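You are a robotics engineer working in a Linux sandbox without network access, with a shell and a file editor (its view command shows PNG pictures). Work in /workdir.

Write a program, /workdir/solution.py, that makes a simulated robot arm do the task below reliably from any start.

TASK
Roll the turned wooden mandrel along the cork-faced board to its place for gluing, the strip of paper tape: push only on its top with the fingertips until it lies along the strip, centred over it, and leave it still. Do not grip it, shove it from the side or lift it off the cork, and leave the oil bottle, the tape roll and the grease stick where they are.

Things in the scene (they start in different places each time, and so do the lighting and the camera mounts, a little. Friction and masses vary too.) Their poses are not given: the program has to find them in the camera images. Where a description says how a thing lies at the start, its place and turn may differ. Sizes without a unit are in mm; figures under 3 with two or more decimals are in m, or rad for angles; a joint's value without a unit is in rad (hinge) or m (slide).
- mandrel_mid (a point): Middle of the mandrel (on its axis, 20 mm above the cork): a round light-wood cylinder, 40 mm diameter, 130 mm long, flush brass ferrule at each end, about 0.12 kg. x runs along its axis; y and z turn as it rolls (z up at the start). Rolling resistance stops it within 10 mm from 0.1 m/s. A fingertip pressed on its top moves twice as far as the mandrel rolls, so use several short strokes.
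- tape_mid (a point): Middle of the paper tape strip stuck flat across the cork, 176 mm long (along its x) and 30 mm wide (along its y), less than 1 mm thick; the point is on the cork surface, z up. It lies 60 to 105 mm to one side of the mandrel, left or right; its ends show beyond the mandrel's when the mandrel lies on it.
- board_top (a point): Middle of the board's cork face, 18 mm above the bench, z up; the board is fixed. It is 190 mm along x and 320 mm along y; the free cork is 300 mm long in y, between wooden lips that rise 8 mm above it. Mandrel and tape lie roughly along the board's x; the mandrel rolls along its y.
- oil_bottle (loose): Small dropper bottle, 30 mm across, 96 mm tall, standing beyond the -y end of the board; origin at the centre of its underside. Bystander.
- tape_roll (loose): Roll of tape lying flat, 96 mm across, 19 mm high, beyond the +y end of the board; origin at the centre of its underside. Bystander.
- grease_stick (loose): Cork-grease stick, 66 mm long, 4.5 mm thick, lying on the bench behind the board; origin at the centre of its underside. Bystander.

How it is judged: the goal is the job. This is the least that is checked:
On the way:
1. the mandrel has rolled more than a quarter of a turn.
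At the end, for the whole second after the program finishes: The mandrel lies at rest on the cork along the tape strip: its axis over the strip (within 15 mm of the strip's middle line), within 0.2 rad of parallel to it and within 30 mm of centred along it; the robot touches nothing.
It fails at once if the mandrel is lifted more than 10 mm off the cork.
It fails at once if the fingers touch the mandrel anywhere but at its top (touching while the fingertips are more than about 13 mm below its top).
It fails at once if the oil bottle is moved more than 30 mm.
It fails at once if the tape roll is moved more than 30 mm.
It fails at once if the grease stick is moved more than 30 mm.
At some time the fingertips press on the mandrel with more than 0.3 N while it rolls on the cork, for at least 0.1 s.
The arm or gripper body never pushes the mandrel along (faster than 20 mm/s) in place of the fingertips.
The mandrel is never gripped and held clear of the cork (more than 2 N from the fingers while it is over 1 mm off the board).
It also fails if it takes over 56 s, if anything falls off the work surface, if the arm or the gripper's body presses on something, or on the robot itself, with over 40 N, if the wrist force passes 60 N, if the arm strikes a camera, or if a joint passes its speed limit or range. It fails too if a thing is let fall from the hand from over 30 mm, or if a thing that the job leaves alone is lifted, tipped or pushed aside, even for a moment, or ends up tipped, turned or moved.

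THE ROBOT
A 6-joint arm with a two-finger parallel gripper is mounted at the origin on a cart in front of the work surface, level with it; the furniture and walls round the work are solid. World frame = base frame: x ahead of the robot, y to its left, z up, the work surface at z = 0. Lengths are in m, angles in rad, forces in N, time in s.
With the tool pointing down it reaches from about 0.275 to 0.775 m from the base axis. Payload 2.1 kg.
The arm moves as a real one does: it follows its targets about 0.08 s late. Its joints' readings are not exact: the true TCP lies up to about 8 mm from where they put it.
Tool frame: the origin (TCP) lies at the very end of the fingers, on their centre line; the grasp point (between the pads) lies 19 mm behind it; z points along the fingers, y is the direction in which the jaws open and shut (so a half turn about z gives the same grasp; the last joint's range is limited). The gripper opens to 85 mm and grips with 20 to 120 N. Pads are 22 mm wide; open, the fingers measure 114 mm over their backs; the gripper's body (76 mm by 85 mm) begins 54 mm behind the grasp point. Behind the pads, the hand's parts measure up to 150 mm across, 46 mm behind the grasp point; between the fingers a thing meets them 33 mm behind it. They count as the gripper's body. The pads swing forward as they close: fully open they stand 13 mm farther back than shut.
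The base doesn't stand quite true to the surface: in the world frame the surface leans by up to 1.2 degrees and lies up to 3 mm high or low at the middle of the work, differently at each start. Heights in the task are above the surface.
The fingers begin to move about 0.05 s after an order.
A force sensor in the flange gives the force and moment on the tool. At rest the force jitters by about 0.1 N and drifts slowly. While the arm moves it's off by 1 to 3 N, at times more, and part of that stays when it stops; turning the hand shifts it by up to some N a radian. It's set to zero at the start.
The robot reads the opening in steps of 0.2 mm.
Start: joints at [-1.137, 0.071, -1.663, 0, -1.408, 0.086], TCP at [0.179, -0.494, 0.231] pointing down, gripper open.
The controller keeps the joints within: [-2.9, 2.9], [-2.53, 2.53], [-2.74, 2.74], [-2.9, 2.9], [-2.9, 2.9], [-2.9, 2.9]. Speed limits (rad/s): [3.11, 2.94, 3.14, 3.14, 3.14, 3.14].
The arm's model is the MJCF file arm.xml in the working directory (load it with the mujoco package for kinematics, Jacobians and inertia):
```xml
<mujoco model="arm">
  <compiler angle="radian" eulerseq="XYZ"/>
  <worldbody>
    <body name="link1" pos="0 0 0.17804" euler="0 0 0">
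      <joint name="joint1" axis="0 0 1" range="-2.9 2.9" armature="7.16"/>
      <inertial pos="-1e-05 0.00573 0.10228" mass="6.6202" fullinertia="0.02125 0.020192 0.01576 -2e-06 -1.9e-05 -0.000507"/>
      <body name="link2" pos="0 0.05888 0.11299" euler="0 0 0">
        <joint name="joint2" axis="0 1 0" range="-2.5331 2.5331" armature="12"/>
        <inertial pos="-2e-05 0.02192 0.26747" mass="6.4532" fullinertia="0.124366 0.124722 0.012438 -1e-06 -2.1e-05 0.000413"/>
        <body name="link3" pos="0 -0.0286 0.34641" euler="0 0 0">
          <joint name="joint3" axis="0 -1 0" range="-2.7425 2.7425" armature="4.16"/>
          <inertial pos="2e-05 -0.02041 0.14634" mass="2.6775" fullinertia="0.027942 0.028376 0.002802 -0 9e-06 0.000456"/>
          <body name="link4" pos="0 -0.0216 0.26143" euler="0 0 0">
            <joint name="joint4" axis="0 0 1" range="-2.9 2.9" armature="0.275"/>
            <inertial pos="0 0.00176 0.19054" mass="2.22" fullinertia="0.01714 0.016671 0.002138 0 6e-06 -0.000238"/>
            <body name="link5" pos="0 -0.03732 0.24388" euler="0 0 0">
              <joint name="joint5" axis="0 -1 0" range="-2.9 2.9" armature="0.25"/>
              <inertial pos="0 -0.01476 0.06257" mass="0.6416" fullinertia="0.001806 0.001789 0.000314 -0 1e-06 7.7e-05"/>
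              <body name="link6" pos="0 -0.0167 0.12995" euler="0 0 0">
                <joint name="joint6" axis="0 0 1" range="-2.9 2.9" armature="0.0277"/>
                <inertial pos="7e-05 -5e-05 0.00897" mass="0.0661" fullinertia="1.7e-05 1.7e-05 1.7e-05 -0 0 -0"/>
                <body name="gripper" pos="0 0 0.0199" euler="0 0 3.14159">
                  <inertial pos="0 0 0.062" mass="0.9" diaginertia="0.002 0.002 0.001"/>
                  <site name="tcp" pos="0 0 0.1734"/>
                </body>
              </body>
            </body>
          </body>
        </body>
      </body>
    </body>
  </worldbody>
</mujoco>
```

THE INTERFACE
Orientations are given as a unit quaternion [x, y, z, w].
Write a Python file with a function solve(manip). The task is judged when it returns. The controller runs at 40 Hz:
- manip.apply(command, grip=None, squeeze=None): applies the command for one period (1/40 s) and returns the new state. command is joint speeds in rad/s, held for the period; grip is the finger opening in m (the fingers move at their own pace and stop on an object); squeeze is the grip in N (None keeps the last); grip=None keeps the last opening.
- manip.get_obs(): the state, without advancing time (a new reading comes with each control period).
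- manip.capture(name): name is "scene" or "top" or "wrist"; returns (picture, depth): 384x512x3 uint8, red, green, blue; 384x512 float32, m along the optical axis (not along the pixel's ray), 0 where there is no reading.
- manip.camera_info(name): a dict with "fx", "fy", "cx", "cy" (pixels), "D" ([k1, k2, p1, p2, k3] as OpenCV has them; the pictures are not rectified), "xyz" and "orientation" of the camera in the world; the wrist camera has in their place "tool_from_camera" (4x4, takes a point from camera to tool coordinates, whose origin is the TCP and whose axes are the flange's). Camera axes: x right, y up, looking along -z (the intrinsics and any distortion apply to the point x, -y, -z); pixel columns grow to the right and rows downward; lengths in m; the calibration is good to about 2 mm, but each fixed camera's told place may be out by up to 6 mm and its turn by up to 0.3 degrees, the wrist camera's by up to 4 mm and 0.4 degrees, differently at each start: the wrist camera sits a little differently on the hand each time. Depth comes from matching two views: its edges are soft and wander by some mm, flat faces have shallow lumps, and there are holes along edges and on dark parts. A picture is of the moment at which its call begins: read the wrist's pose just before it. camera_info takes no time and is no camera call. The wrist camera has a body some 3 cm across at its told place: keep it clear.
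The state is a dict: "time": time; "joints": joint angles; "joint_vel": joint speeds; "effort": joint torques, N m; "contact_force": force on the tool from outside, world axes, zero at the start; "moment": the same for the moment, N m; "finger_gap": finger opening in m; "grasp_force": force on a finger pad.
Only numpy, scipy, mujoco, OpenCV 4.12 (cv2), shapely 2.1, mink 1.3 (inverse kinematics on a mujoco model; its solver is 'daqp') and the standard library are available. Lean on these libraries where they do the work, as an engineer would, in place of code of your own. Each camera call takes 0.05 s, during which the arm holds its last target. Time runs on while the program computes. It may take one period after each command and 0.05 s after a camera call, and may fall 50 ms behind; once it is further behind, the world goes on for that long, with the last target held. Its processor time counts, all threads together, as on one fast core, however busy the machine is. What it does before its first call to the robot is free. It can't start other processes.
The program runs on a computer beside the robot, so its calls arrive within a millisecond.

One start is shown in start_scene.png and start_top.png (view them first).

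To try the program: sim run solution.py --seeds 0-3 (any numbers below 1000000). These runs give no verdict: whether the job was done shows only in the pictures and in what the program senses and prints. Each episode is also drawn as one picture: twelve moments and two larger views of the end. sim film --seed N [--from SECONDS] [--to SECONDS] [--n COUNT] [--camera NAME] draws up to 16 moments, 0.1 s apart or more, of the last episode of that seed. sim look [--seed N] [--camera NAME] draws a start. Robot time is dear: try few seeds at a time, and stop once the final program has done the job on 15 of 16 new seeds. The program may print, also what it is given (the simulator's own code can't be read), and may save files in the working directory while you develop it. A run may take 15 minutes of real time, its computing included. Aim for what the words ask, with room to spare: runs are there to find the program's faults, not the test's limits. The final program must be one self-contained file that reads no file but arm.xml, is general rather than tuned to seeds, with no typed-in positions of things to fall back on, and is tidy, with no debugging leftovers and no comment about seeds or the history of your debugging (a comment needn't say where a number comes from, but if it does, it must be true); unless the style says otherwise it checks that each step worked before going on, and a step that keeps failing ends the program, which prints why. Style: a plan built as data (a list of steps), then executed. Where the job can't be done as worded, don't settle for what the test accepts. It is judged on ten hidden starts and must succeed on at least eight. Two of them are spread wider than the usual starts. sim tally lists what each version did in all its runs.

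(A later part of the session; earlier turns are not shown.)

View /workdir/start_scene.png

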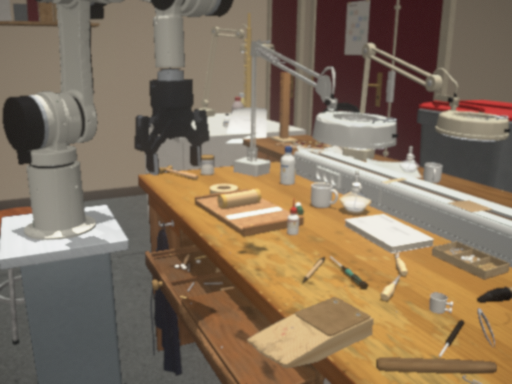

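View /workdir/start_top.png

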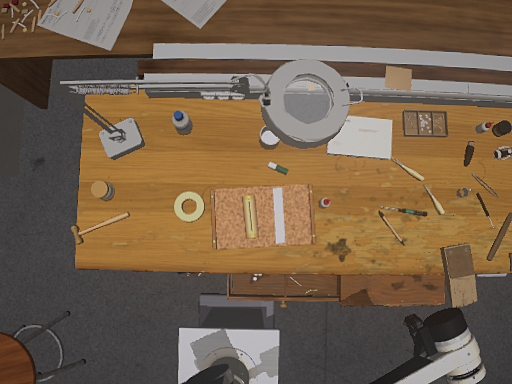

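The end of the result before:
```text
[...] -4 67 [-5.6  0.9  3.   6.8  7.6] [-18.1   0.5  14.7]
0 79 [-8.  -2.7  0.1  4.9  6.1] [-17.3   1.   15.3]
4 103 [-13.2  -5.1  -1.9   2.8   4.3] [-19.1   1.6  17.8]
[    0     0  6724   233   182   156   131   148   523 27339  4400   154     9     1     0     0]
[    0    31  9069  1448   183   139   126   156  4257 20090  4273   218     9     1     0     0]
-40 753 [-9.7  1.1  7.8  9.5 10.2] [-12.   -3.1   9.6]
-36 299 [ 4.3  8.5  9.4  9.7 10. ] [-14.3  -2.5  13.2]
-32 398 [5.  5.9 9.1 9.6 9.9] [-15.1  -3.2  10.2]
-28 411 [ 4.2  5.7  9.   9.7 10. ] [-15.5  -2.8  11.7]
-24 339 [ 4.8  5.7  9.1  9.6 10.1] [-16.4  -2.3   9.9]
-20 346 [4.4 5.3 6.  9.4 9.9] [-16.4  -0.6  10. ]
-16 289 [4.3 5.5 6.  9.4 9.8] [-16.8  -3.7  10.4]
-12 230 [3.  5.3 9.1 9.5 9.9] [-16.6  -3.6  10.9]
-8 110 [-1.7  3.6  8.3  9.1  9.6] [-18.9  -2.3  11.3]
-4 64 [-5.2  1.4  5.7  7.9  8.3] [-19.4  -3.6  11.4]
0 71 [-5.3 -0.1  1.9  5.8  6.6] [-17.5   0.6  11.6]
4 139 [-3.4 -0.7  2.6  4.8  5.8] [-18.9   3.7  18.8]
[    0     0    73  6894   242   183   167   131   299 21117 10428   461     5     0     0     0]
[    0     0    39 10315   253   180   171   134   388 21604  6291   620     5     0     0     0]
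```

```bash
cd /workdir; cat > solution.py <<'E'
"""Roll the mandrel onto the tape strip with short strokes of the shut fingertips.

The top camera finds the mandrel and the strip; from their distance a plan (a
list of steps) is built and then executed. The wrist camera measures the mandrel
before and after each stroke, and the force sensor keeps the pressure light.
"""
from dataclasses import dataclass, field
from typing import Callable

import cv2
import mink
import mujoco
import numpy as np
from scipy.optimize import least_squares
from scipy.spatial.transform import Rotation

# The scene and the robot (m, s).
RADIUS = 0.020
MANDREL_LENGTH = 0.130
STRIP_LENGTH = 0.176
STRIP_WIDTH = 0.030
BOARD_HEIGHT = 0.018
PAD_WIDTH = 0.022
REACH = (0.275, 0.775)
DT = 1 / 40
TIME_LIMIT = 56.0

# Heights of the fingertips above the mandrel's top.
SURVEY_HEIGHT = 0.120
HOVER_HEIGHT = 0.010
FIRST_TOUCH_HEIGHT = 0.007
NEXT_TOUCH_HEIGHT = 0.0015

# Strokes. The contact crosses the fingertip by as much as the mandrel rolls,
# so the longest roll has to stay below the pad's width.
PLANNED_ROLL = 0.015
LONGEST_ROLL = 0.018
TOUCH_SPEED = 0.005
STROKE_SPEED = 0.030
TOUCH_FORCE = 2.0
PRESS_FORCE = 5.0
FORCE_LIMIT = 25.0
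FORCE_GAIN = 0.0003         # m/s of lift per N of excess pressure
LOWEST_TIP = 0.007          # below the mandrel's top as the camera sees it
STROKE_TIME = 6.0           # allowance for one stroke and the final retreat

# What counts as done.
WAYPOINT_TOLERANCE = 0.006
ACROSS_TOLERANCE = 0.002
FINAL_ACROSS = 0.005
FINAL_ALONG = 0.025
FINAL_SKEW = 0.15


class StepFailed(Exception):
    """A step did not have the effect it should."""


def require(condition, reason):
    if not condition:
        raise StepFailed(reason)


def unit(vector):
    return vector / np.linalg.norm(vector)


def smoothstep(u):
    return u * u * (3 - 2 * u)


# ---------------------------------------------------------------- perception

@dataclass
class Bar:
    """A long thing on the board: its middle, and unit vectors along it and up."""
    centre: np.ndarray
    along: np.ndarray
    up: np.ndarray

    @property
    def across(self):
        return np.cross(self.up, self.along)

    def local(self, points):
        """Coordinates (along, across, up) of world points."""
        return (points - self.centre) @ np.column_stack([self.along, self.across, self.up])

    def world(self, along=0.0, across=0.0, up=0.0):
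        return self.centre + along * self.along + across * self.across + up * self.up

    def moved(self, along=0.0, across=0.0, up=0.0, turn=0.0):
        direction = np.cos(turn) * self.along + np.sin(turn) * self.across
        return Bar(self.world(along, across, up), direction, self.up)

    def on_plane(self, point, normal, height):
        """The same bar laid at the given height above a plane."""
        centre = self.centre + (height - (self.centre - point) @ normal) * normal
        return Bar(centre, unit(self.along - (self.along @ normal) * normal), normal)

    def box_round(self, points):
        """The smallest rectangle round the points, as (bar, length, width)."""
        middle, size, degrees = cv2.minAreaRect(self.local(points)[:, :2].astype(np.float32))
        turn = np.radians(degrees) + (np.pi / 2 if size[1] > size[0] else 0.0)
        turn = (turn + np.pi / 2) % np.pi - np.pi / 2
        return self.moved(*middle, turn=turn), max(size), min(size)


@dataclass
class View:
    """One picture as per-pixel 3D points (NaN without depth) and HSV colours."""
    points: np.ndarray
    saturation: np.ndarray
    brightness: np.ndarray


class Camera:
    def __init__(self, manip, name):
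        self.manip, self.name = manip, name
        self.info = info = manip.camera_info(name)
        matrix = np.array([[info["fx"], 0, info["cx"]], [0, info["fy"], info["cy"]], [0, 0, 1]])
        pixels = np.dstack(np.meshgrid(np.arange(512.0), np.arange(384.0)))
        ideal = cv2.undistortPoints(pixels.reshape(-1, 1, 2), matrix, np.asarray(info["D"]))
        ideal = ideal.reshape(pixels.shape)
        self.rays = np.dstack([ideal[..., 0], -ideal[..., 1], -np.ones(ideal.shape[:2])])

    def view(self, rotation, position):
        """Take a picture, the camera being at the given pose."""
        picture, depth = self.manip.capture(self.name)
        depth = np.where(depth > 0, depth, np.nan)
        hsv = cv2.cvtColor(picture, cv2.COLOR_RGB2HSV)
        return View((self.rays * depth[..., None]) @ rotation.T + position,
                    hsv[..., 1], hsv[..., 2])


def blobs(mask, least_pixels):
    """Masks of the connected regions of at least the given size."""
    count, labels, stats, _ = cv2.connectedComponentsWithStats(mask.astype(np.uint8))
    return [labels == i for i in range(1, count) if stats[i, cv2.CC_STAT_AREA] >= least_pixels]


def fit_plane(points):
    """(point, upward normal) of the nearly level plane that most of the points lie on."""
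    require(len(points) > 200, "too little of the surface is visible")
    points = points[::1 + len(points) // 3000]
    middle = np.median(points, axis=0)
    x, y, z = (points - middle).T
    slope_x, slope_y, rise = least_squares(lambda p: p[0] * x + p[1] * y + p[2] - z, np.zeros(3),
                                           loss="cauchy", f_scale=0.002).x
    return middle + [0, 0, rise], unit(np.array([-slope_x, -slope_y, 1.0]))


def pale_pixels(view, region):
    """The paper among the cork in a region; saturation tells them apart in shadow too."""
    require(region.sum() > 200, "the cork is not in view")
    level, _ = cv2.threshold(view.saturation[region], 0, 255, cv2.THRESH_OTSU)
    return region & (view.saturation <= level) & (view.brightness > 30)


def best_box(view, mask, frame, length, width, what):
    """The bar of the region in the mask that is nearest to the given size."""
    boxes = [frame.box_round(view.points[blob]) for blob in blobs(mask, 60)]
    misfits = [abs(box[1] - length) + abs(box[2] - width) for box in boxes]
    require(boxes and min(misfits) < 0.035, f"nothing in the top picture has the size of {what}")
    return boxes[int(np.argmin(misfits))][0]


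def find_from_above(view):
    """Rough (mandrel, strip), both turned so that `across` is the way to roll."""
    x, y, z = view.points.transpose(2, 0, 1)
    distance = np.hypot(x, y)
    in_reach = (x > REACH[0]) & (distance < REACH[1])
    point, normal = fit_plane(view.points[in_reach & (abs(z) < 0.04)])
    robot_frame = Bar(np.zeros(3), np.array([1.0, 0, 0]), np.array([0, 0, 1.0]))
    cork = robot_frame.on_plane(point, normal, BOARD_HEIGHT)
    height = cork.local(view.points)[..., 2]

    raised = in_reach & (height > RADIUS) & (height < 3 * RADIUS)
    mandrel = best_box(view, raised, cork, MANDREL_LENGTH, 2 * RADIUS, "the mandrel")
    along, across, _ = abs(mandrel.local(view.points)).transpose(2, 0, 1)
    nearby = (along < 0.125) & (across < 0.170) & (abs(height) < 0.012)
    strip = best_box(view, pale_pixels(view, nearby), mandrel, STRIP_LENGTH, STRIP_WIDTH,
                     "the strip")
    turn = 0.0 if mandrel.local(strip.centre)[1] > 0 else np.pi
    return mandrel.moved(up=RADIUS, turn=turn), strip.moved(turn=turn)


def find_cork(view, mandrel):
    """(point, normal) of the cork round the mandrel."""
    along, across, up = mandrel.local(view.points[::2, ::2]).transpose(2, 0, 1)
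    near = (abs(along) < 0.070) & (abs(across) < 0.100) & (abs(up + RADIUS) < 0.016)
    return fit_plane(view.points[::2, ::2][near])


def find_mandrel(view, expected):
    """Fit a cylinder to what stands on the cork where the mandrel is expected."""
    along, across, up = expected.local(view.points).transpose(2, 0, 1)
    raised = ((abs(along) < 0.100) & (abs(across) < 0.060)
              & (up > 0) & (up < RADIUS + 0.003) & (view.brightness > 45))
    parts = blobs(raised, 300)
    require(parts, "the mandrel is not in the wrist picture")
    points = view.points[np.any(parts, axis=0)]
    rough, length, _ = expected.box_round(points)
    require(abs(length - MANDREL_LENGTH) < 0.015, f"the mandrel looks {length:.3f} m long")

    x, y, z = rough.local(points[::1 + len(points) // 2000]).T
    inner = abs(x) < MANDREL_LENGTH / 2 - 0.008
    x, y, z = x[inner], y[inner], z[inner]
    fit = least_squares(lambda p: np.hypot(y - p[0] - p[1] * x, z - p[2]) - RADIUS, np.zeros(3),
                        loss="cauchy", f_scale=0.0007)
    require(np.median(abs(fit.fun)) < 0.0015, "what the wrist camera sees is no cylinder")
    return rough.moved(across=fit.x[0], up=fit.x[2], turn=np.arctan(fit.x[1]))


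def find_strip(view, expected):
    """The strip near where it is expected, or None unless its whole outline shows."""
    along, across, up = abs(expected.local(view.points)).transpose(2, 0, 1)
    region = (along < 0.115) & (across < 0.045) & (up < 0.003)
    parts = blobs(pale_pixels(view, region), 60)
    if not parts:
        return None
    strip, length, width = expected.box_round(view.points[np.any(parts, axis=0)])
    whole = abs(length - STRIP_LENGTH) < 0.008 and abs(width - STRIP_WIDTH) < 0.003
    return strip if whole else None


# -------------------------------------------------------------------- motion

class Arm:
    """Cartesian control of the TCP, with the fingers shut throughout."""

    def __init__(self, manip):
        self.manip = manip
        self.obs = manip.get_obs()
        model = mujoco.MjModel.from_xml_path("arm.xml")
        self.commanded = mink.Configuration(model, np.array(self.obs["joints"]))
        self.measured = mink.Configuration(model)
        self.task = mink.FrameTask("tcp", "site", position_cost=1.0, orientation_cost=0.3)
        self.limits = [mink.ConfigurationLimit(model),
                       mink.VelocityLimit(model, {f"joint{i}": 2.0 for i in range(1, 7)})]
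        pose = self.pose()
        self.position, self.rotation = pose[:3, 3], pose[:3, :3]

    def pose(self):
        self.measured.update(np.array(self.obs["joints"]))
        return self.measured.get_transform_frame_to_world("tcp", "site").as_matrix()

    @property
    def force(self):
        return np.array(self.obs["contact_force"])

    def step(self, position, rotation=None):
        """Send the target pose for one control period."""
        self.position = position
        if rotation is not None:
            self.rotation = rotation
        self.task.set_target(mink.SE3.from_rotation_and_translation(
            mink.SO3.from_matrix(self.rotation), position))
        speeds = mink.solve_ik(self.commanded, [self.task], DT, "daqp", damping=1e-8,
                               limits=self.limits)
        self.commanded.integrate_inplace(speeds, DT)
        self.obs = self.manip.apply(speeds, grip=0.0, squeeze=20.0)

    def hold(self, seconds):
        """Stand still; returns the mean force meanwhile."""
        forces = []
        for _ in range(round(seconds / DT)):
            self.step(self.position)
            forces.append(self.force)
        return np.mean(forces, axis=0)

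    def move(self, position, rotation=None, least_time=0.3):
        """Move through free space in a straight line."""
        start, facing = self.position, self.rotation
        turn = np.zeros(3)
        if rotation is not None:
            turn = Rotation.from_matrix(rotation @ facing.T).as_rotvec()
        seconds = max(least_time, np.sqrt(np.linalg.norm(position - start) / 0.09),
                      np.linalg.norm(turn) / 0.9)
        for u in smoothstep(np.linspace(0, 1, 1 + round(seconds / DT))[1:]):
            self.step(start + u * (position - start),
                      Rotation.from_rotvec(u * turn).as_matrix() @ facing)

    def settle(self):
        """Wait for the arm to catch up with its target."""
        self.hold(0.2)
        miss = np.linalg.norm(self.pose()[:3, 3] - self.position)
        require(miss < 0.004, f"the arm stopped {miss:.3f} m from its target")


def tool_rotation(bar):
    """Fingers square to the cork, pads' width across the bar, camera on the leading side."""
    return np.column_stack([bar.across, bar.along, -bar.up])


# ------------------------------------------------------------------- the job

class Job:
    """What is known about the scene, and the actions that plans are made of."""

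    def __init__(self, manip):
        self.arm = Arm(manip)
        self.top = Camera(manip, "top")
        self.wrist = Camera(manip, "wrist")
        self.mount = np.array(self.wrist.info["tool_from_camera"], dtype=float)
        self.mandrel = self.strip = None
        self.touch_height = None    # TCP above the mandrel's seen top at the last touch

    def distance_left(self):
        return -self.strip.local(self.mandrel.centre)[1]

    def wrist_view(self, tool_pose):
        camera = tool_pose @ self.mount
        return self.wrist.view(camera[:3, :3], camera[:3, 3])

    def measure(self):
        """Update the mandrel, and the strip if all its outline shows (returns whether it did)."""
        self.arm.settle()
        view = self.wrist_view(self.arm.pose())
        point, normal = find_cork(view, self.mandrel)
        self.mandrel = find_mandrel(view, self.mandrel.on_plane(point, normal, RADIUS))
        strip = find_strip(view, self.strip.on_plane(point, normal, 0.0))
        self.strip = strip or self.strip
        return strip is not None

    def locate(self):
        self.arm.hold(0.05)
        info = self.top.info
        view = self.top.view(Rotation.from_quat(info["orientation"]).as_matrix(), info["xyz"])
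        self.mandrel, self.strip = find_from_above(view)

    def go_over_board(self):
        place = self.mandrel.world(across=self.distance_left() / 2 - 0.02,
                                   up=RADIUS + SURVEY_HEIGHT)
        self.arm.move(place, tool_rotation(self.mandrel))
        self.arm.settle()
        require(self.arm.obs["finger_gap"] < 0.002, "the fingers did not shut")

    def calibrate_mount(self):
        """Correct the wrist camera's place by where it sees the near edge of the pads."""
        self.arm.hold(0.05)
        x, y, z = self.wrist_view(np.eye(4)).points.transpose(2, 0, 1)
        pads = (abs(x) < 0.025) & (abs(y) < 0.012) & (z > -0.032) & (z < -0.012)
        require(pads.sum() > 100, "the pads are not in the wrist picture")
        error = np.percentile(x[pads], 80) - PAD_WIDTH / 2
        require(abs(error) < 0.008, f"the pads appear {error:.3f} m out of place")
        self.mount[0, 3] -= error

    def survey(self):
        require(self.measure(), "the strip is not wholly in the wrist picture")

    def hover(self):
        self.arm.move(self.mandrel.world(across=-PLANNED_ROLL / 2, up=RADIUS + 2 * HOVER_HEIGHT),
                      tool_rotation(self.mandrel))
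        self.measure()

    def roll_to(self, distance_left, tolerance):
        """One stroke towards the place that is the given distance short of the strip."""
        wanted = self.distance_left() - distance_left
        if abs(wanted) > tolerance:
            require(self.arm.obs["time"] < TIME_LIMIT - STROKE_TIME, "no time for another stroke")
            self.stroke(np.clip(wanted, -LONGEST_ROLL, LONGEST_ROLL))
        miss = self.distance_left() - distance_left
        require(abs(miss) <= tolerance, f"the mandrel is {miss:.3f} m short of its place")

    def stroke(self, roll):
        """Press on the mandrel's top, roll it by the given distance, lift off and measure."""
        arm, mandrel = self.arm, self.mandrel
        start_height = FIRST_TOUCH_HEIGHT
        if self.touch_height is not None:
            start_height = self.touch_height + NEXT_TOUCH_HEIGHT
        arm.move(mandrel.world(across=-roll / 2, up=RADIUS + HOVER_HEIGHT), tool_rotation(mandrel))
        arm.move(mandrel.world(across=-roll / 2, up=RADIUS + start_height))
        arm.hold(0.1)
        idle_force = arm.hold(0.1)
        try:
            self.touch(idle_force)
            self.drag(2 * roll, idle_force)
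            self.mandrel = mandrel.moved(across=roll)
        finally:
            arm.move(arm.position + (HOVER_HEIGHT - self.tip_height()) * mandrel.up, least_time=0.4)
        self.measure()

    def tip_height(self):
        return self.mandrel.local(self.arm.position)[2] - RADIUS

    def pressure(self, idle_force):
        """The force on the mandrel's top, checking that the contact is a safe one."""
        force = self.arm.force - idle_force
        require(np.linalg.norm(force) < FORCE_LIMIT, "the force on the fingers is too high")
        require(self.tip_height() > -LOWEST_TIP, "the fingertips missed the mandrel's top")
        return force @ self.mandrel.up

    def touch(self, idle_force):
        while self.pressure(idle_force) < TOUCH_FORCE:
            self.arm.step(self.arm.position - TOUCH_SPEED * DT * self.mandrel.up)
        self.touch_height = self.tip_height()

    def drag(self, travel, idle_force):
        """Move the fingertips across the board at steady pressure, and stop the mandrel."""
        periods = round(max(0.5, abs(travel) / STROKE_SPEED) / DT)
        advances = np.diff(travel * smoothstep(np.linspace(0, 1, periods + 1)))
        for advance in np.pad(advances, (4, 6)):
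            lift = FORCE_GAIN * (self.pressure(idle_force) - PRESS_FORCE) * DT
            self.arm.step(self.arm.position + advance * self.mandrel.across
                          + lift * self.mandrel.up)

    def retreat(self):
        self.arm.move(self.arm.position + SURVEY_HEIGHT * self.mandrel.up)
        self.arm.settle()

    def verify(self):
        """Check that the mandrel lies still and along the strip."""
        before = self.mandrel.centre
        self.measure()
        along, across, _ = self.strip.local(self.mandrel.centre)
        skew = np.arcsin(self.mandrel.along @ self.strip.across)
        report = (f"{across * 1000:.1f} mm across the strip, {along * 1000:.1f} mm along it, "
                  f"{skew:.3f} rad from parallel")
        require(abs(self.mandrel.local(before)[1]) < 0.003, "the mandrel moved after release")
        require(abs(across) < FINAL_ACROSS and abs(along) < FINAL_ALONG and abs(skew) < FINAL_SKEW,
                f"the mandrel is {report}")
        print(f"Done: the mandrel is {report}.")


# ------------------------------------------------------------------ the plan

@dataclass
class Step:
    name: str
    action: Callable
    arguments: dict = field(default_factory=dict)
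    tries: int = 2


FIND_PLAN = [
    Step("find the mandrel and the strip", Job.locate, tries=3),
    Step("move over the board", Job.go_over_board),
    Step("calibrate the wrist camera", Job.calibrate_mount, tries=3),
    Step("survey the board", Job.survey, tries=3),
    Step("hover over the mandrel", Job.hover),
]


def rolling_plan(distance):
    """Equal short strokes over the distance, a check from above to finish."""
    strokes = max(1, int(np.ceil(distance / PLANNED_ROLL)))
    waypoints = np.linspace(distance, 0, strokes + 1)[1:-1]
    return [
        *(Step(f"roll to {left * 1000:.0f} mm from the strip", Job.roll_to,
               {"distance_left": left, "tolerance": WAYPOINT_TOLERANCE}, tries=3)
          for left in waypoints),
        Step("roll onto the strip", Job.roll_to,
             {"distance_left": 0.0, "tolerance": ACROSS_TOLERANCE}, tries=4),
        Step("retreat", Job.retreat, tries=1),
        Step("verify", Job.verify),
    ]


def execute(plan, job):
    """Run the steps in order; False if one of them keeps failing."""
    for step in plan:
        for attempt in range(1, step.tries + 1):
            try:
                step.action(job, **step.arguments)
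                break
            except StepFailed as reason:
                print(f"'{step.name}', try {attempt} of {step.tries}: {reason}")
        else:
            print(f"Stopping: '{step.name}' keeps failing.")
            return False
    return True


def solve(manip):
    job = Job(manip)
    if execute(FIND_PLAN, job):
        execute(rolling_plan(job.distance_left()), job)
E
cat > dev/tail.py <<'E'

_m=Job.measure; _p=Job.pressure; _s=Job.stroke; F=[]
def measure(s):
    r=_m(s); a,c,u=s.strip.local(s.mandrel.centre)*1000
    print(f"t={s.arm.obs['time']:.1f} strip={r} along={a:.1f} across={c:.1f} up={u:.1f} skew={s.mandrel.along@s.strip.across:.3f}",(s.strip.centre*1000).round(1),np.round(s.mandrel.up,3)); return r
def pressure(s,i):
    f=_p(s,i); F.append(f); return f
def stroke(s,r):
    F.clear(); _s(s,r); k=next(i for i,f in enumerate(F) if f>2)
    print(f"   roll {r*1000:.1f} touch {s.touch_height*1000:.1f} n={k} F",np.round(F[k::5],1).tolist())
Job.measure=measure;Job.pressure=pressure;Job.stroke=stroke
E
cat > dev/off.py <<'E'
import sys,glob,pickle;sys.path.insert(0,'.')
from solution import *
class M:
    def __init__(s,d):s.d=d
    def camera_info(s,n):return s.d[n][1]
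    def capture(s,n):return s.d[n][0]
for f in sorted(glob.glob('dev/p_*.pkl')):
    c=Camera(M(pickle.load(open(f,'rb'))),'top');m,t=find_from_above(c.view(Rotation.from_quat(c.info['orientation']).as_matrix(),c.info['xyz']))
    print(m.centre,t.local(m.centre),m.along@t.across)
E
python3 dev/off.py && cat solution.py dev/tail.py > dev/dbg.py && sim run dev/dbg.py --seeds 0-1
```

```text
[ 0.48283707 -0.06251187  0.03461226] [-0.00617436 -0.07372384  0.02      ] -0.05377791730470832
[0.51895375 0.03439945 0.03980529] [-0.00257571 -0.08192453  0.02      ] 0.0023762032464745247
[0.57898441 0.01008045 0.04721665] [ 0.00559195 -0.08925335  0.02      ] 0.0948883356478925
[0.51176468 0.01344471 0.04091148] [-0.00909592 -0.09128746  0.02      ] 0.007488738987276404
seed 0: ran (6.55 s, 0.05 s of it while the program computed)
  peaks (forces smoothed over 0.04 s; joint_speed as a share of its limit): {'wrist_N': 0.57, 'joint_speed': 0.33}
  printed:
    t=3.3 strip=True along=4.3 across=-89.2 up=19.6 skew=0.045 [555.  -80.6  19. ] [ 0.005 -0.006  1.   ]
    'hover over the mandrel', try 1 of 2: the mandrel looks 0.145 m long
    'hover over the mandrel', try 2 of 2: the mandrel looks 0.146 m long
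    Stopping: 'hover over the mandrel' keeps failing.
seed 1: ran (28.02 s, 0.05 s of it while the program computed)
  peaks (forces smoothed over 0.04 s; joint_speed as a share of its limit): {'wrist_N': 18.14, 'joint_speed': 0.27}
  printed:
    t=3.3 strip=True along=-3.1 across=-79.5 up=19.7 skew=0.033 [537.7 -55.1  15.8] [0.025 0.005 1.   ]
    'hover over the mandrel', try 1 of 2: the mandrel looks 0.145 m long
    t=5.2 strip=True along=-2.2 across=-79.6 up=19.8 skew=0.035 [538.  -54.9  15.8] [0.025 0.007 1.   ]
    'roll to 66 mm from the strip', try 1 of 3: the mandrel looks 0.146 m long
    'roll to 53 mm from the strip', try 1 of 3: the mandrel looks 0.146 m long
    'roll to 40 mm from the strip', try 1 of 3: the mandrel looks 0.146 m long
    'roll to 27 mm from the strip', try 1 of 3: the mandrel looks 0.146 m long
    'roll to 13 mm from the strip', try 1 of 3: the mandrel looks 0.146 m long
    'roll onto the strip', try 1 of 4: the mandrel looks 0.146 m long
    t=26.7 strip=True along=-7.4 across=0.4 up=19.7 skew=0.043 [537.  -55.2  15.5] [0.026 0.001 1.   ]
    Done: the mandrel is 0.4 mm across the strip, -7.4 mm along it, 0.043 rad from parallel.
seed 0 drawn, picture: /workdir/pics/film_8_0.png
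seed 1 drawn, picture: /workdir/pics/film_8_1.png
2 run
```

```bash
cd /workdir; python3 - <<'E'
s=open('solution.py').read()
a=s.index("    rough, length, _ = expected.box_round(points)"); b=s.index("def find_strip")
s=s[:a]+'''    rough = expected.box_round(points)[0]

    def off_surface(shift, local):
        x, y, z = local.T
        return np.hypot(y - shift[0] - shift[1] * x, z - shift[2]) - RADIUS

    local = rough.local(points)
    inner = local[abs(local[:, 0]) < MANDREL_LENGTH / 2 - 0.008]
    fit = least_squares(off_surface, np.zeros(3), args=(inner[::1 + len(inner) // 2000],),
                        loss="cauchy", f_scale=0.0007)
    require(np.median(abs(fit.fun)) < 0.0015, "what the wrist camera sees is no cylinder")

    # Depth is smeared at the ends, so only points on the cylinder give its extent.
    on_surface = local[abs(off_surface(fit.x, local)) < 0.001]
    first, last = np.percentile(on_surface[:, 0], [0.5, 99.5])
    require(abs(last - first - MANDREL_LENGTH) < 0.015,
            f"the mandrel looks {last - first:.3f} m long")
    axis = rough.moved(across=fit.x[0], up=fit.x[2], turn=np.arctan(fit.x[1]))
    return axis.moved(along=(first + last) / 2)


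'''+s[b:]
open('solution.py','w').write(s)
E
cat solution.py dev/tail.py > dev/dbg.py && sim run dev/dbg.py --seeds 0-2
```

```text
seed 0: ran (28.25 s)
  peaks (forces smoothed over 0.04 s; joint_speed as a share of its limit): {'wrist_N': 15.37, 'joint_speed': 0.33}
  printed:
    t=3.2 strip=True along=4.4 across=-89.3 up=19.6 skew=0.044 [555.1 -80.7  19. ] [ 0.006 -0.005  1.   ]
    t=4.6 strip=True along=4.8 across=-89.6 up=19.8 skew=0.044 [555.1 -80.5  19. ] [ 0.006 -0.003  1.   ]
    t=9.4 strip=True along=4.0 across=-74.6 up=19.6 skew=0.046 [554.7 -80.1  18.8] [ 0.005 -0.006  1.   ]
       roll 14.9 touch -3.3 n=82 F [2.6, 5.2, 5.8, 11.0, 8.4, 7.3, 6.6, 5.5, 5.4, 4.7, 5.0]
    t=12.6 strip=True along=3.1 across=-59.7 up=19.5 skew=0.046 [554.5 -80.   18.7] [ 0.005 -0.008  1.   ]
       roll 14.9 touch -3.6 n=15 F [2.1, 5.2, 7.3, 13.0, 9.3, 7.8, 6.0, 6.8, 6.4, 5.4, 5.1]
    t=15.8 strip=True along=1.9 across=-44.8 up=19.3 skew=0.044 [554.6 -80.   18.7] [ 0.004 -0.012  1.   ]
       roll 14.9 touch -3.5 n=11 F [2.3, 4.0, 5.3, 9.0, 7.0, 6.6, 5.6, 5.2, 4.7, 4.5, 5.0]
    t=18.9 strip=True along=0.2 across=-29.8 up=19.2 skew=0.045 [553.9 -79.8  18.7] [ 0.004 -0.015  1.   ]
       roll 15.0 touch -3.3 n=10 F [2.3, 4.3, 6.0, 9.3, 7.1, 6.2, 6.6, 5.6, 5.8, 5.2, 5.1]
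    t=22.1 strip=True along=-0.6 across=-14.8 up=19.4 skew=0.047 [554.  -79.8  18.6] [ 0.004 -0.013  1.   ]
       roll 14.9 touch -3.8 n=16 F [2.6, 7.3, 7.7, 12.0, 10.1, 8.3, 7.5, 6.8, 6.4, 6.1, 5.3]
    t=25.3 strip=True along=-2.4 across=-0.1 up=19.7 skew=0.050 [553.7 -79.8  18.4] [ 0.005 -0.011  1.   ]
       roll 14.8 touch -3.9 n=13 F [2.2, 3.2, 4.3, 8.9, 7.9, 6.1, 7.0, 7.2, 5.9, 5.1]
    t=26.9 strip=True along=-2.8 across=0.2 up=19.7 skew=0.044 [554.1 -80.3  18.5] [ 0.004 -0.008  1.   ]
    Done: the mandrel is 0.2 mm across the strip, -2.8 mm along it, 0.044 rad from parallel.
seed 1: ran (27.35 s)
  peaks (forces smoothed over 0.04 s; joint_speed as a share of its limit): {'wrist_N': 20.08, 'joint_speed': 0.27}
  printed:
    t=3.2 strip=True along=-1.7 across=-79.7 up=19.6 skew=0.038 [537.9 -55.1  15.8] [0.025 0.005 1.   ]
    t=4.5 strip=True along=-1.6 across=-79.6 up=19.8 skew=0.035 [538.  -54.9  15.7] [0.025 0.007 1.   ]
    t=9.1 strip=True along=-2.2 across=-66.0 up=19.6 skew=0.037 [537.5 -54.7  15.6] [0.025 0.003 1.   ]
       roll 13.3 touch -2.7 n=78 F [3.7, 6.3, 6.3, 7.0, 7.2, 6.7, 6.3, 5.7, 5.6, 5.2]
    t=12.2 strip=True along=-2.4 across=-53.2 up=19.4 skew=0.036 [537.5 -54.6  15.6] [0.026 0.001 1.   ]
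       roll 12.9 touch -3.2 n=16 F [4.1, 9.1, 9.1, 7.4, 8.0, 7.6, 7.1, 6.5, 6.3]
    t=15.2 strip=True along=-3.9 across=-39.6 up=19.3 skew=0.035 [537.1 -54.5  15.6] [ 0.028 -0.003  1.   ]
       roll 13.4 touch -3.5 n=14 F [2.3, 5.5, 6.1, 6.5, 7.8, 7.2, 7.3, 6.5, 5.6, 5.5]
    t=18.3 strip=True along=-4.6 across=-26.6 up=19.3 skew=0.035 [537.1 -54.7  15.7] [ 0.027 -0.004  1.   ]
       roll 13.0 touch -3.6 n=13 F [2.2, 5.3, 6.7, 7.4, 7.5, 6.8, 6.6, 6.4, 6.0, 5.8]
    t=21.4 strip=True along=-4.9 across=-12.9 up=19.4 skew=0.035 [537.  -54.6  15.6] [ 0.027 -0.002  1.   ]
       roll 13.3 touch -3.7 n=13 F [2.6, 5.6, 6.9, 7.6, 6.9, 7.3, 6.6, 6.3, 6.2, 5.9]
    t=24.4 strip=True along=-5.6 across=0.5 up=19.7 skew=0.036 [536.7 -54.6  15.4] [ 0.026 -0.     1.   ]
       roll 12.9 touch -3.9 n=13 F [2.4, 5.5, 7.5, 6.9, 6.8, 7.2, 6.4, 6.5, 5.9]
    t=26.0 strip=True along=-5.3 across=0.6 up=19.7 skew=0.037 [537.  -54.8  15.5] [0.025 0.001 1.   ]
    Done: the mandrel is 0.6 mm across the strip, -5.3 mm along it, 0.037 rad from parallel.
seed 2: ran (30.02 s)
  peaks (forces smoothed over 0.04 s; joint_speed as a share of its limit): {'wrist_N': 14.54, 'joint_speed': 0.34}
  printed:
    t=3.1 strip=True along=-8.9 across=-92.6 up=19.7 skew=0.005 [475.  -78.1  14.5] [ 0.01  -0.009  1.   ]
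    t=4.5 strip=True along=-9.5 across=-90.6 up=19.8 skew=-0.000 [476.2 -76.   14.5] [ 0.011 -0.007  1.   ]
    t=8.8 strip=True along=-9.1 across=-79.8 up=19.7 skew=0.010 [475.4 -77.6  14.4] [ 0.011 -0.006  1.   ]
       roll 12.9 touch -1.5 n=68 F [2.7, 6.5, 6.7, 10.1, 7.4, 5.9, 5.6, 5.3, 5.2, 5.1]
    t=12.0 strip=True along=-9.1 across=-64.4 up=19.5 skew=0.009 [475.6 -77.3  14.1] [ 0.01  -0.011  1.   ]
       roll 15.1 touch -2.0 n=16 F [3.0, 8.5, 9.0, 12.9, 9.1, 6.8, 6.2, 5.5, 4.6, 5.1, 4.8]
    t=15.0 strip=True along=-10.0 across=-51.8 up=19.4 skew=0.012 [475.3 -77.3  14.1] [ 0.009 -0.013  1.   ]
       roll 12.7 touch -1.8 n=10 F [2.4, 3.8, 5.9, 9.3, 6.1, 5.3, 5.2, 5.0, 4.8]
    t=17.9 strip=True along=-10.4 across=-38.8 up=19.3 skew=0.010 [475.1 -77.2  14.1] [ 0.009 -0.016  1.   ]
       roll 13.0 touch -1.6 n=11 F [2.7, 4.8, 6.7, 11.9, 9.0, 7.0, 6.8, 5.6, 5.3, 5.2]
    t=21.0 strip=True along=-10.5 across=-26.1 up=19.2 skew=0.016 [474.9 -77.3  14.1] [ 0.009 -0.019  1.   ]
       roll 13.0 touch -2.0 n=15 F [2.8, 8.6, 8.7, 13.1, 10.3, 7.8, 7.0, 6.2, 5.6, 5.7]
    t=23.9 strip=True along=-10.5 across=-15.4 up=19.5 skew=0.047 [474.6 -79.6  13.9] [ 0.009 -0.016  1.   ]
       roll 13.2 touch -1.8 n=10 F [2.5, 4.6, 5.2, 9.2, 7.5, 6.8, 5.9, 5.2, 5.3, 5.3]
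    t=27.1 strip=False along=-11.1 across=-0.0 up=19.4 skew=0.044 [474.6 -79.6  13.9] [ 0.011 -0.012  1.   ]
       roll 15.4 touch -1.8 n=12 F [2.0, 3.9, 6.2, 9.6, 12.7, 9.8, 7.9, 7.1, 5.6, 4.7, 4.2]
    t=28.7 strip=False along=-11.4 across=0.6 up=19.6 skew=0.048 [474.6 -79.6  13.9] [ 0.01  -0.011  1.   ]
    Done: the mandrel is 0.6 mm across the strip, -11.4 mm along it, 0.048 rad from parallel.
seed 0 drawn, picture: /workdir/pics/film_11_0.png
seed 1 drawn, picture: /workdir/pics/film_11_1.png
seed 2 drawn, picture: /workdir/pics/film_11_2.png
3 run
```

```bash
cd /workdir; cat > dev/tail2.py <<'E'

import pickle,time
REC=[];LOG=[]
_fs=find_strip;_st=Arm.step;_so=solve
def find_strip(v,e): REC.append((v,e)); return _fs(v,e)
def step(s,p,r=None):
    _st(s,p,r); LOG.append(np.r_[s.obs['time'],p,s.pose()[:3,3],s.force,s.obs['moment']])
Arm.step=step
def solve(m):
    _so(m); pickle.dump(([(v.points.astype('f4'),v.saturation,v.brightness,e.centre,e.along,e.up) for v,e in REC],np.array(LOG)),open('dev/r_%d.pkl'%round(LOG[-1][1]*1000),'wb'))
E
cat solution.py dev/tail2.py > dev/dbg.py && sim run dev/dbg.py --seeds 1-2; ls dev
cat > dev/v4.py <<'E'
import sys,glob,pickle;sys.path.insert(0,'.')
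from solution import *
np.set_printoptions(precision=2,suppress=True,linewidth=160)
fs=sorted(glob.glob('dev/r_*.pkl'))
rec,log=pickle.load(open(fs[0],'rb'));ims=[]
for P,S,V,c,a,u in rec[1:]:
    v=View(P,S,V);e=Bar(c,a,u)
    along, across, up = abs(e.local(P)).transpose(2, 0, 1)
    m=pale_pixels(v,(along < 0.115) & (across < 0.045) & (up < 0.003))
    im=cv2.cvtColor(S,cv2.COLOR_GRAY2BGR);im[m,2]=255;ims.append(im)
ims+=[ims[0]*0]*9
cv2.imwrite('dev/a.png',np.vstack([np.hstack(ims[i:i+3]) for i in (0,3,6)]))
rec,log=pickle.load(open(fs[-1],'rb'))
i=np.argmax(np.linalg.norm(log[:,7:10],axis=1))
for r in log[i-60:i+15]:print(r[0].round(2),r[1:4]*1000,(r[4:7]-r[1:4])*1000,r[7:10],r[10:])
E
python3 dev/v4.py
```

View /workdir/dev/a.png

```text
seed 1: ran (27.35 s)
  peaks (forces smoothed over 0.04 s; joint_speed as a share of its limit): {'wrist_N': 20.08, 'joint_speed': 0.27}
  printed:
    Done: the mandrel is 0.6 mm across the strip, -5.3 mm along it, 0.037 rad from parallel.
seed 2: ran (30.02 s)
  peaks (forces smoothed over 0.04 s; joint_speed as a share of its limit): {'wrist_N': 14.54, 'joint_speed': 0.34}
  printed:
    Done: the mandrel is 0.6 mm across the strip, -11.4 mm along it, 0.048 rad from parallel.
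seed 1 drawn, picture: /workdir/pics/film_13_1.png
seed 2 drawn, picture: /workdir/pics/film_13_2.png
2 run
a.png
b.png
dbg.py
lib.py
off.py
p_1799216172376.pkl
p_1799216172431.pkl
p_1799216172492.pkl
p_1799216172581.pkl
probe.py
probe2.py
q_1799216264573.pkl
q_1799216264648.pkl
r_486.pkl
r_548.pkl
tail.py
tail2.py
v.py
v2.py
v3.py
21.45 [541.99 -47.04  64.86] [ 0.5  -0.24  0.68] [-0.21  0.07 -0.42] [ 0.   -0.01  0.  ]
21.48 [541.86 -46.59  64.87] [ 0.63 -0.65  0.67] [-0.12  0.15 -0.38] [-0.   -0.02 -0.01]
21.5 [541.66 -45.9   64.88] [ 0.84 -1.26  0.66] [-0.44 -0.16 -0.37] [-0.01 -0.01 -0.  ]
21.52 [541.4  -45.02  64.89] [ 1.11 -1.95  0.64] [-0.21 -0.25 -0.42] [-0.02 -0.02 -0.  ]
21.55 [541.09 -43.98  64.91] [ 1.41 -2.61  0.6 ] [-0.   -0.08 -0.08] [-0.03 -0.02  0.  ]
21.58 [540.76 -42.82  64.92] [ 1.61 -3.17  0.51] [-0.15 -0.7  -0.1 ] [-0.03 -0.03  0.  ]
21.6 [540.4  -41.6   64.94] [ 1.67 -3.58  0.37] [-0.3  -1.01 -0.31] [-0.03 -0.02  0.01]
21.62 [540.04 -40.36  64.96] [ 1.62 -3.82  0.22] [-0.22 -1.18 -0.58] [-0.02 -0.02 -0.  ]
21.65 [539.69 -39.15  64.98] [ 1.49 -3.88  0.1 ] [ 0.17 -0.37 -0.14] [-0.03 -0.02 -0.  ]
21.68 [539.35 -37.99  65.  ] [ 1.32 -3.76  0.02] [ 0.03 -0.54 -0.05] [-0.02 -0.01 -0.  ]
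21.7 [539.05 -36.95  65.01] [ 1.13 -3.47 -0.01] [-0.13 -0.64  0.17] [-0.01 -0.01  0.  ]
21.72 [538.79 -36.06  65.02] [ 0.98 -3.02  0.02] [-0.08 -1.    0.66] [-0.01 -0.01  0.01]
21.75 [538.59 -35.38  65.04] [ 0.86 -2.45  0.1 ] [ 0.07 -0.57 -0.13] [ 0.01 -0.   -0.  ]
21.78 [538.46 -34.93  65.04] [ 0.75 -1.75  0.21] [ 0.57 -0.38 -0.11] [ 0.01 -0.02  0.  ]
21.8 [538.41 -34.77  65.04] [ 0.6  -0.93  0.34] [0.23 0.06 0.24] [ 0.02 -0.01  0.01]
21.82 [538.41 -34.77  64.89] [ 0.47 -0.17  0.61] [-0.    0.05  0.52] [ 0.01 -0.01  0.  ]
21.85 [538.4  -34.77  64.45] [0.43 0.36 1.16] [-0.02 -0.14  0.33] [ 0.02 -0.01 -0.  ]
21.88 [538.38 -34.77  63.77] [0.47 0.64 1.85] [-0.07 -0.31  0.2 ] [ 0.01 -0.01 -0.  ]
21.9 [538.35 -34.77  62.9 ] [0.59 0.73 2.63] [-0.34 -0.24  0.13] [ 0.01 -0.01 -0.01]
21.92 [538.33 -34.76  61.87] [0.78 0.7  3.48] [-0.35 -0.8   0.19] [-0.02 -0.02 -0.01]
21.95 [538.3  -34.76  60.73] [0.98 0.68 4.23] [-0.07 -0.46  0.15] [-0.01 -0.02 -0.01]
21.98 [538.26 -34.76  59.53] [1.14 0.66 4.8 ] [-0.45 -0.65 -0.01] [-0.01 -0.02 -0.01]
22.0 [538.23 -34.76  58.31] [1.21 0.63 5.13] [-0.13 -0.36  0.29] [-0.   -0.01 -0.  ]
22.02 [538.2  -34.75  57.11] [1.19 0.59 5.22] [-0.07 -0.27  0.39] [-0.01 -0.03  0.  ]
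22.05 [538.17 -34.75  55.97] [1.1  0.54 5.06] [ 0.39 -0.56  0.53] [-0.02 -0.02  0.01]
22.08 [538.14 -34.75  54.95] [0.95 0.47 4.69] [ 0.56 -0.06  0.56] [-0.02 -0.02  0.01]
22.1 [538.12 -34.75  54.07] [0.76 0.4  4.14] [0.1 0.3 0.5] [-0.02 -0.02 -0.  ]
22.12 [538.1  -34.74  53.39] [0.56 0.34 3.44] [ 0.14 -0.03 -0.31] [-0.02 -0.01 -0.  ]
22.15 [538.09 -34.74  52.95] [0.36 0.27 2.61] [ 0.1   0.1  -0.04] [-0.02 -0.02  0.01]
22.18 [538.08 -34.74  52.8 ] [0.18 0.23 1.68] [-0.05  0.26 -0.34] [-0.02 -0.01 -0.  ]
22.2 [538.08 -34.74  52.8 ] [0.   0.19 0.81] [-0.04 -0.3   0.17] [-0.02 -0.02 -0.  ]
22.22 [538.08 -34.74  52.8 ] [-0.05  0.12  0.28] [0.24 0.11 8.74] [ 0. -0.  0.]
22.25 [538.08 -34.74  52.8 ] [ 0.01 -0.03  0.17] [-0.2   0.14 14.05] [-0.03  0.1  -0.01]
22.28 [538.08 -34.74  52.8 ] [ 0.05 -0.14  0.19] [-0.46 -0.35 12.81] [-0.07  0.18  0.  ]
22.3 [538.08 -34.74  52.8 ] [ 0.06 -0.17  0.2 ] [-0.92 -0.09 12.23] [-0.08  0.2  -0.01]
22.32 [538.08 -34.74  52.8 ] [ 0.07 -0.18  0.2 ] [-1.12  0.   11.49] [-0.07  0.23  0.  ]
22.35 [538.08 -34.74  52.8 ] [ 0.09 -0.18  0.22] [-1.08 -0.3  11.63] [-0.09  0.23 -0.  ]
22.38 [538.08 -34.74  52.8 ] [ 0.09 -0.19  0.22] [-1.28 -0.43 11.32] [-0.08  0.24  0.  ]
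22.4 [538.08 -34.74  52.67] [ 0.09 -0.19  0.35] [-1.39 -0.09 11.19] [-0.09  0.25 -0.01]
22.42 [538.07 -34.74  52.55] [ 0.1  -0.19  0.47] [-1.34 -0.27 11.  ] [-0.1   0.27 -0.  ]
22.45 [538.07 -34.74  52.42] [ 0.12 -0.2   0.6 ] [-1.58 -0.42 11.17] [-0.12  0.32 -0.  ]
22.48 [538.07 -34.74  52.3 ] [ 0.14 -0.2   0.72] [-1.82 -0.31 11.36] [-0.13  0.38 -0.01]
22.5 [538.06 -34.74  52.17] [ 0.16 -0.21  0.84] [-2.38 -0.51 11.57] [-0.15  0.45 -0.01]
22.52 [538.06 -34.74  52.05] [ 0.18 -0.21  0.97] [-2.75 -0.83 11.67] [-0.18  0.51 -0.01]
22.55 [538.06 -34.74  51.92] [ 0.2  -0.22  1.09] [-3.03 -0.72 11.69] [-0.19  0.59 -0.01]
22.58 [538.05 -34.74  51.8 ] [ 0.22 -0.24  1.21] [-3.44 -0.5  11.89] [-0.21  0.66 -0.01]
22.6 [538.05 -34.74  51.67] [ 0.24 -0.25  1.33] [-3.81 -0.67 12.08] [-0.22  0.73 -0.02]
22.62 [538.05 -34.74  51.55] [ 0.26 -0.26  1.45] [-4.36 -1.07 12.1 ] [-0.24  0.8  -0.02]
22.65 [538.04 -34.74  51.42] [ 0.29 -0.27  1.58] [-4.67 -1.09 12.15] [-0.26  0.87 -0.02]
22.68 [538.04 -34.74  51.3 ] [ 0.31 -0.3   1.69] [-4.72 -1.03 13.12] [-0.27  0.93 -0.02]
22.7 [538.04 -34.74  51.17] [ 0.33 -0.34  1.79] [-5.28 -1.27 14.2 ] [-0.29  1.01 -0.02]
22.72 [538.04 -34.74  51.16] [ 0.35 -0.37  1.78] [-5.25 -1.13 15.55] [-0.3   1.07 -0.02]
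22.75 [538.04 -34.74  51.15] [ 0.36 -0.41  1.77] [-5.61 -1.14 16.7 ] [-0.31  1.11 -0.03]
22.78 [538.04 -34.74  51.15] [ 0.37 -0.44  1.75] [-5.57 -1.05 17.19] [-0.32  1.14 -0.02]
22.8 [538.04 -34.74  51.15] [ 0.38 -0.45  1.75] [-5.98 -1.05 17.25] [-0.32  1.15 -0.03]
22.82 [538.05 -34.8   51.15] [ 0.36 -0.38  1.75] [-5.8  -1.21 17.2 ] [-0.32  1.16 -0.02]
22.85 [538.1  -34.99  51.15] [ 0.31 -0.21  1.74] [-5.79 -1.3  17.11] [-0.32  1.16 -0.02]
22.88 [538.19 -35.29  51.15] [0.24 0.05 1.74] [-5.72 -0.94 17.42] [-0.31  1.15 -0.02]
22.9 [538.3  -35.69  51.15] [0.13 0.39 1.74] [-5.38 -0.85 17.82] [-0.3   1.09 -0.02]
22.92 [538.44 -36.2   51.16] [0.02 0.75 1.71] [-4.94 -0.64 19.26] [-0.26  1.01 -0.02]
22.95 [538.6  -36.79  51.17] [-0.1   1.1   1.68] [-4.74 -0.24 20.59] [-0.24  0.97 -0.02]
22.98 [538.79 -37.47  51.19] [-0.2   1.43  1.67] [-4.95 -0.6  19.47] [-0.25  0.98 -0.03]
23.0 [538.99 -38.23  51.2 ] [-0.27  1.73  1.68] [-5.63 -0.59 18.87] [-0.28  1.05 -0.02]
23.02 [539.22 -39.05  51.21] [-0.33  1.98  1.67] [-6.08 -0.66 18.65] [-0.3   1.14 -0.02]
23.05 [539.46 -39.94  51.22] [-0.39  2.2   1.65] [-6.63 -0.51 18.7 ] [-0.32  1.24 -0.03]
23.08 [539.72 -40.88  51.22] [-0.43  2.36  1.64] [-6.97 -0.39 19.38] [-0.34  1.32 -0.03]
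23.1 [539.99 -41.86  51.23] [-0.49  2.51  1.62] [-7.02 -0.64 18.76] [-0.33  1.28 -0.02]
23.12 [540.27 -42.88  51.23] [-0.53  2.64  1.61] [-6.93 -1.06 18.46] [-0.32  1.29 -0.03]
23.15 [540.56 -43.93  51.24] [-0.57  2.74  1.61] [-6.79 -1.09 18.75] [-0.31  1.29 -0.01]
23.18 [540.85 -45.01  51.24] [-0.6   2.82  1.59] [-6.15 -0.97 18.63] [-0.3   1.27 -0.01]
23.2 [541.15 -46.1   51.24] [-0.62  2.89  1.59] [-6.   -0.66 18.76] [-0.28  1.28 -0.01]
23.22 [541.45 -47.2   51.25] [-0.65  2.91  1.57] [-5.97 -1.14 18.68] [-0.27  1.28 -0.  ]
23.25 [541.75 -48.29  51.25] [-0.65  2.92  1.56] [-6.6  -1.17 18.75] [-0.26  1.28  0.  ]
23.28 [542.05 -49.39  51.25] [-0.66  2.91  1.55] [-6.76 -0.85 18.81] [-0.26  1.28  0.01]
23.3 [542.35 -50.46  51.26] [-0.66  2.87  1.54] [-6.47 -0.75 19.02] [-0.25  1.28  0.01]
```

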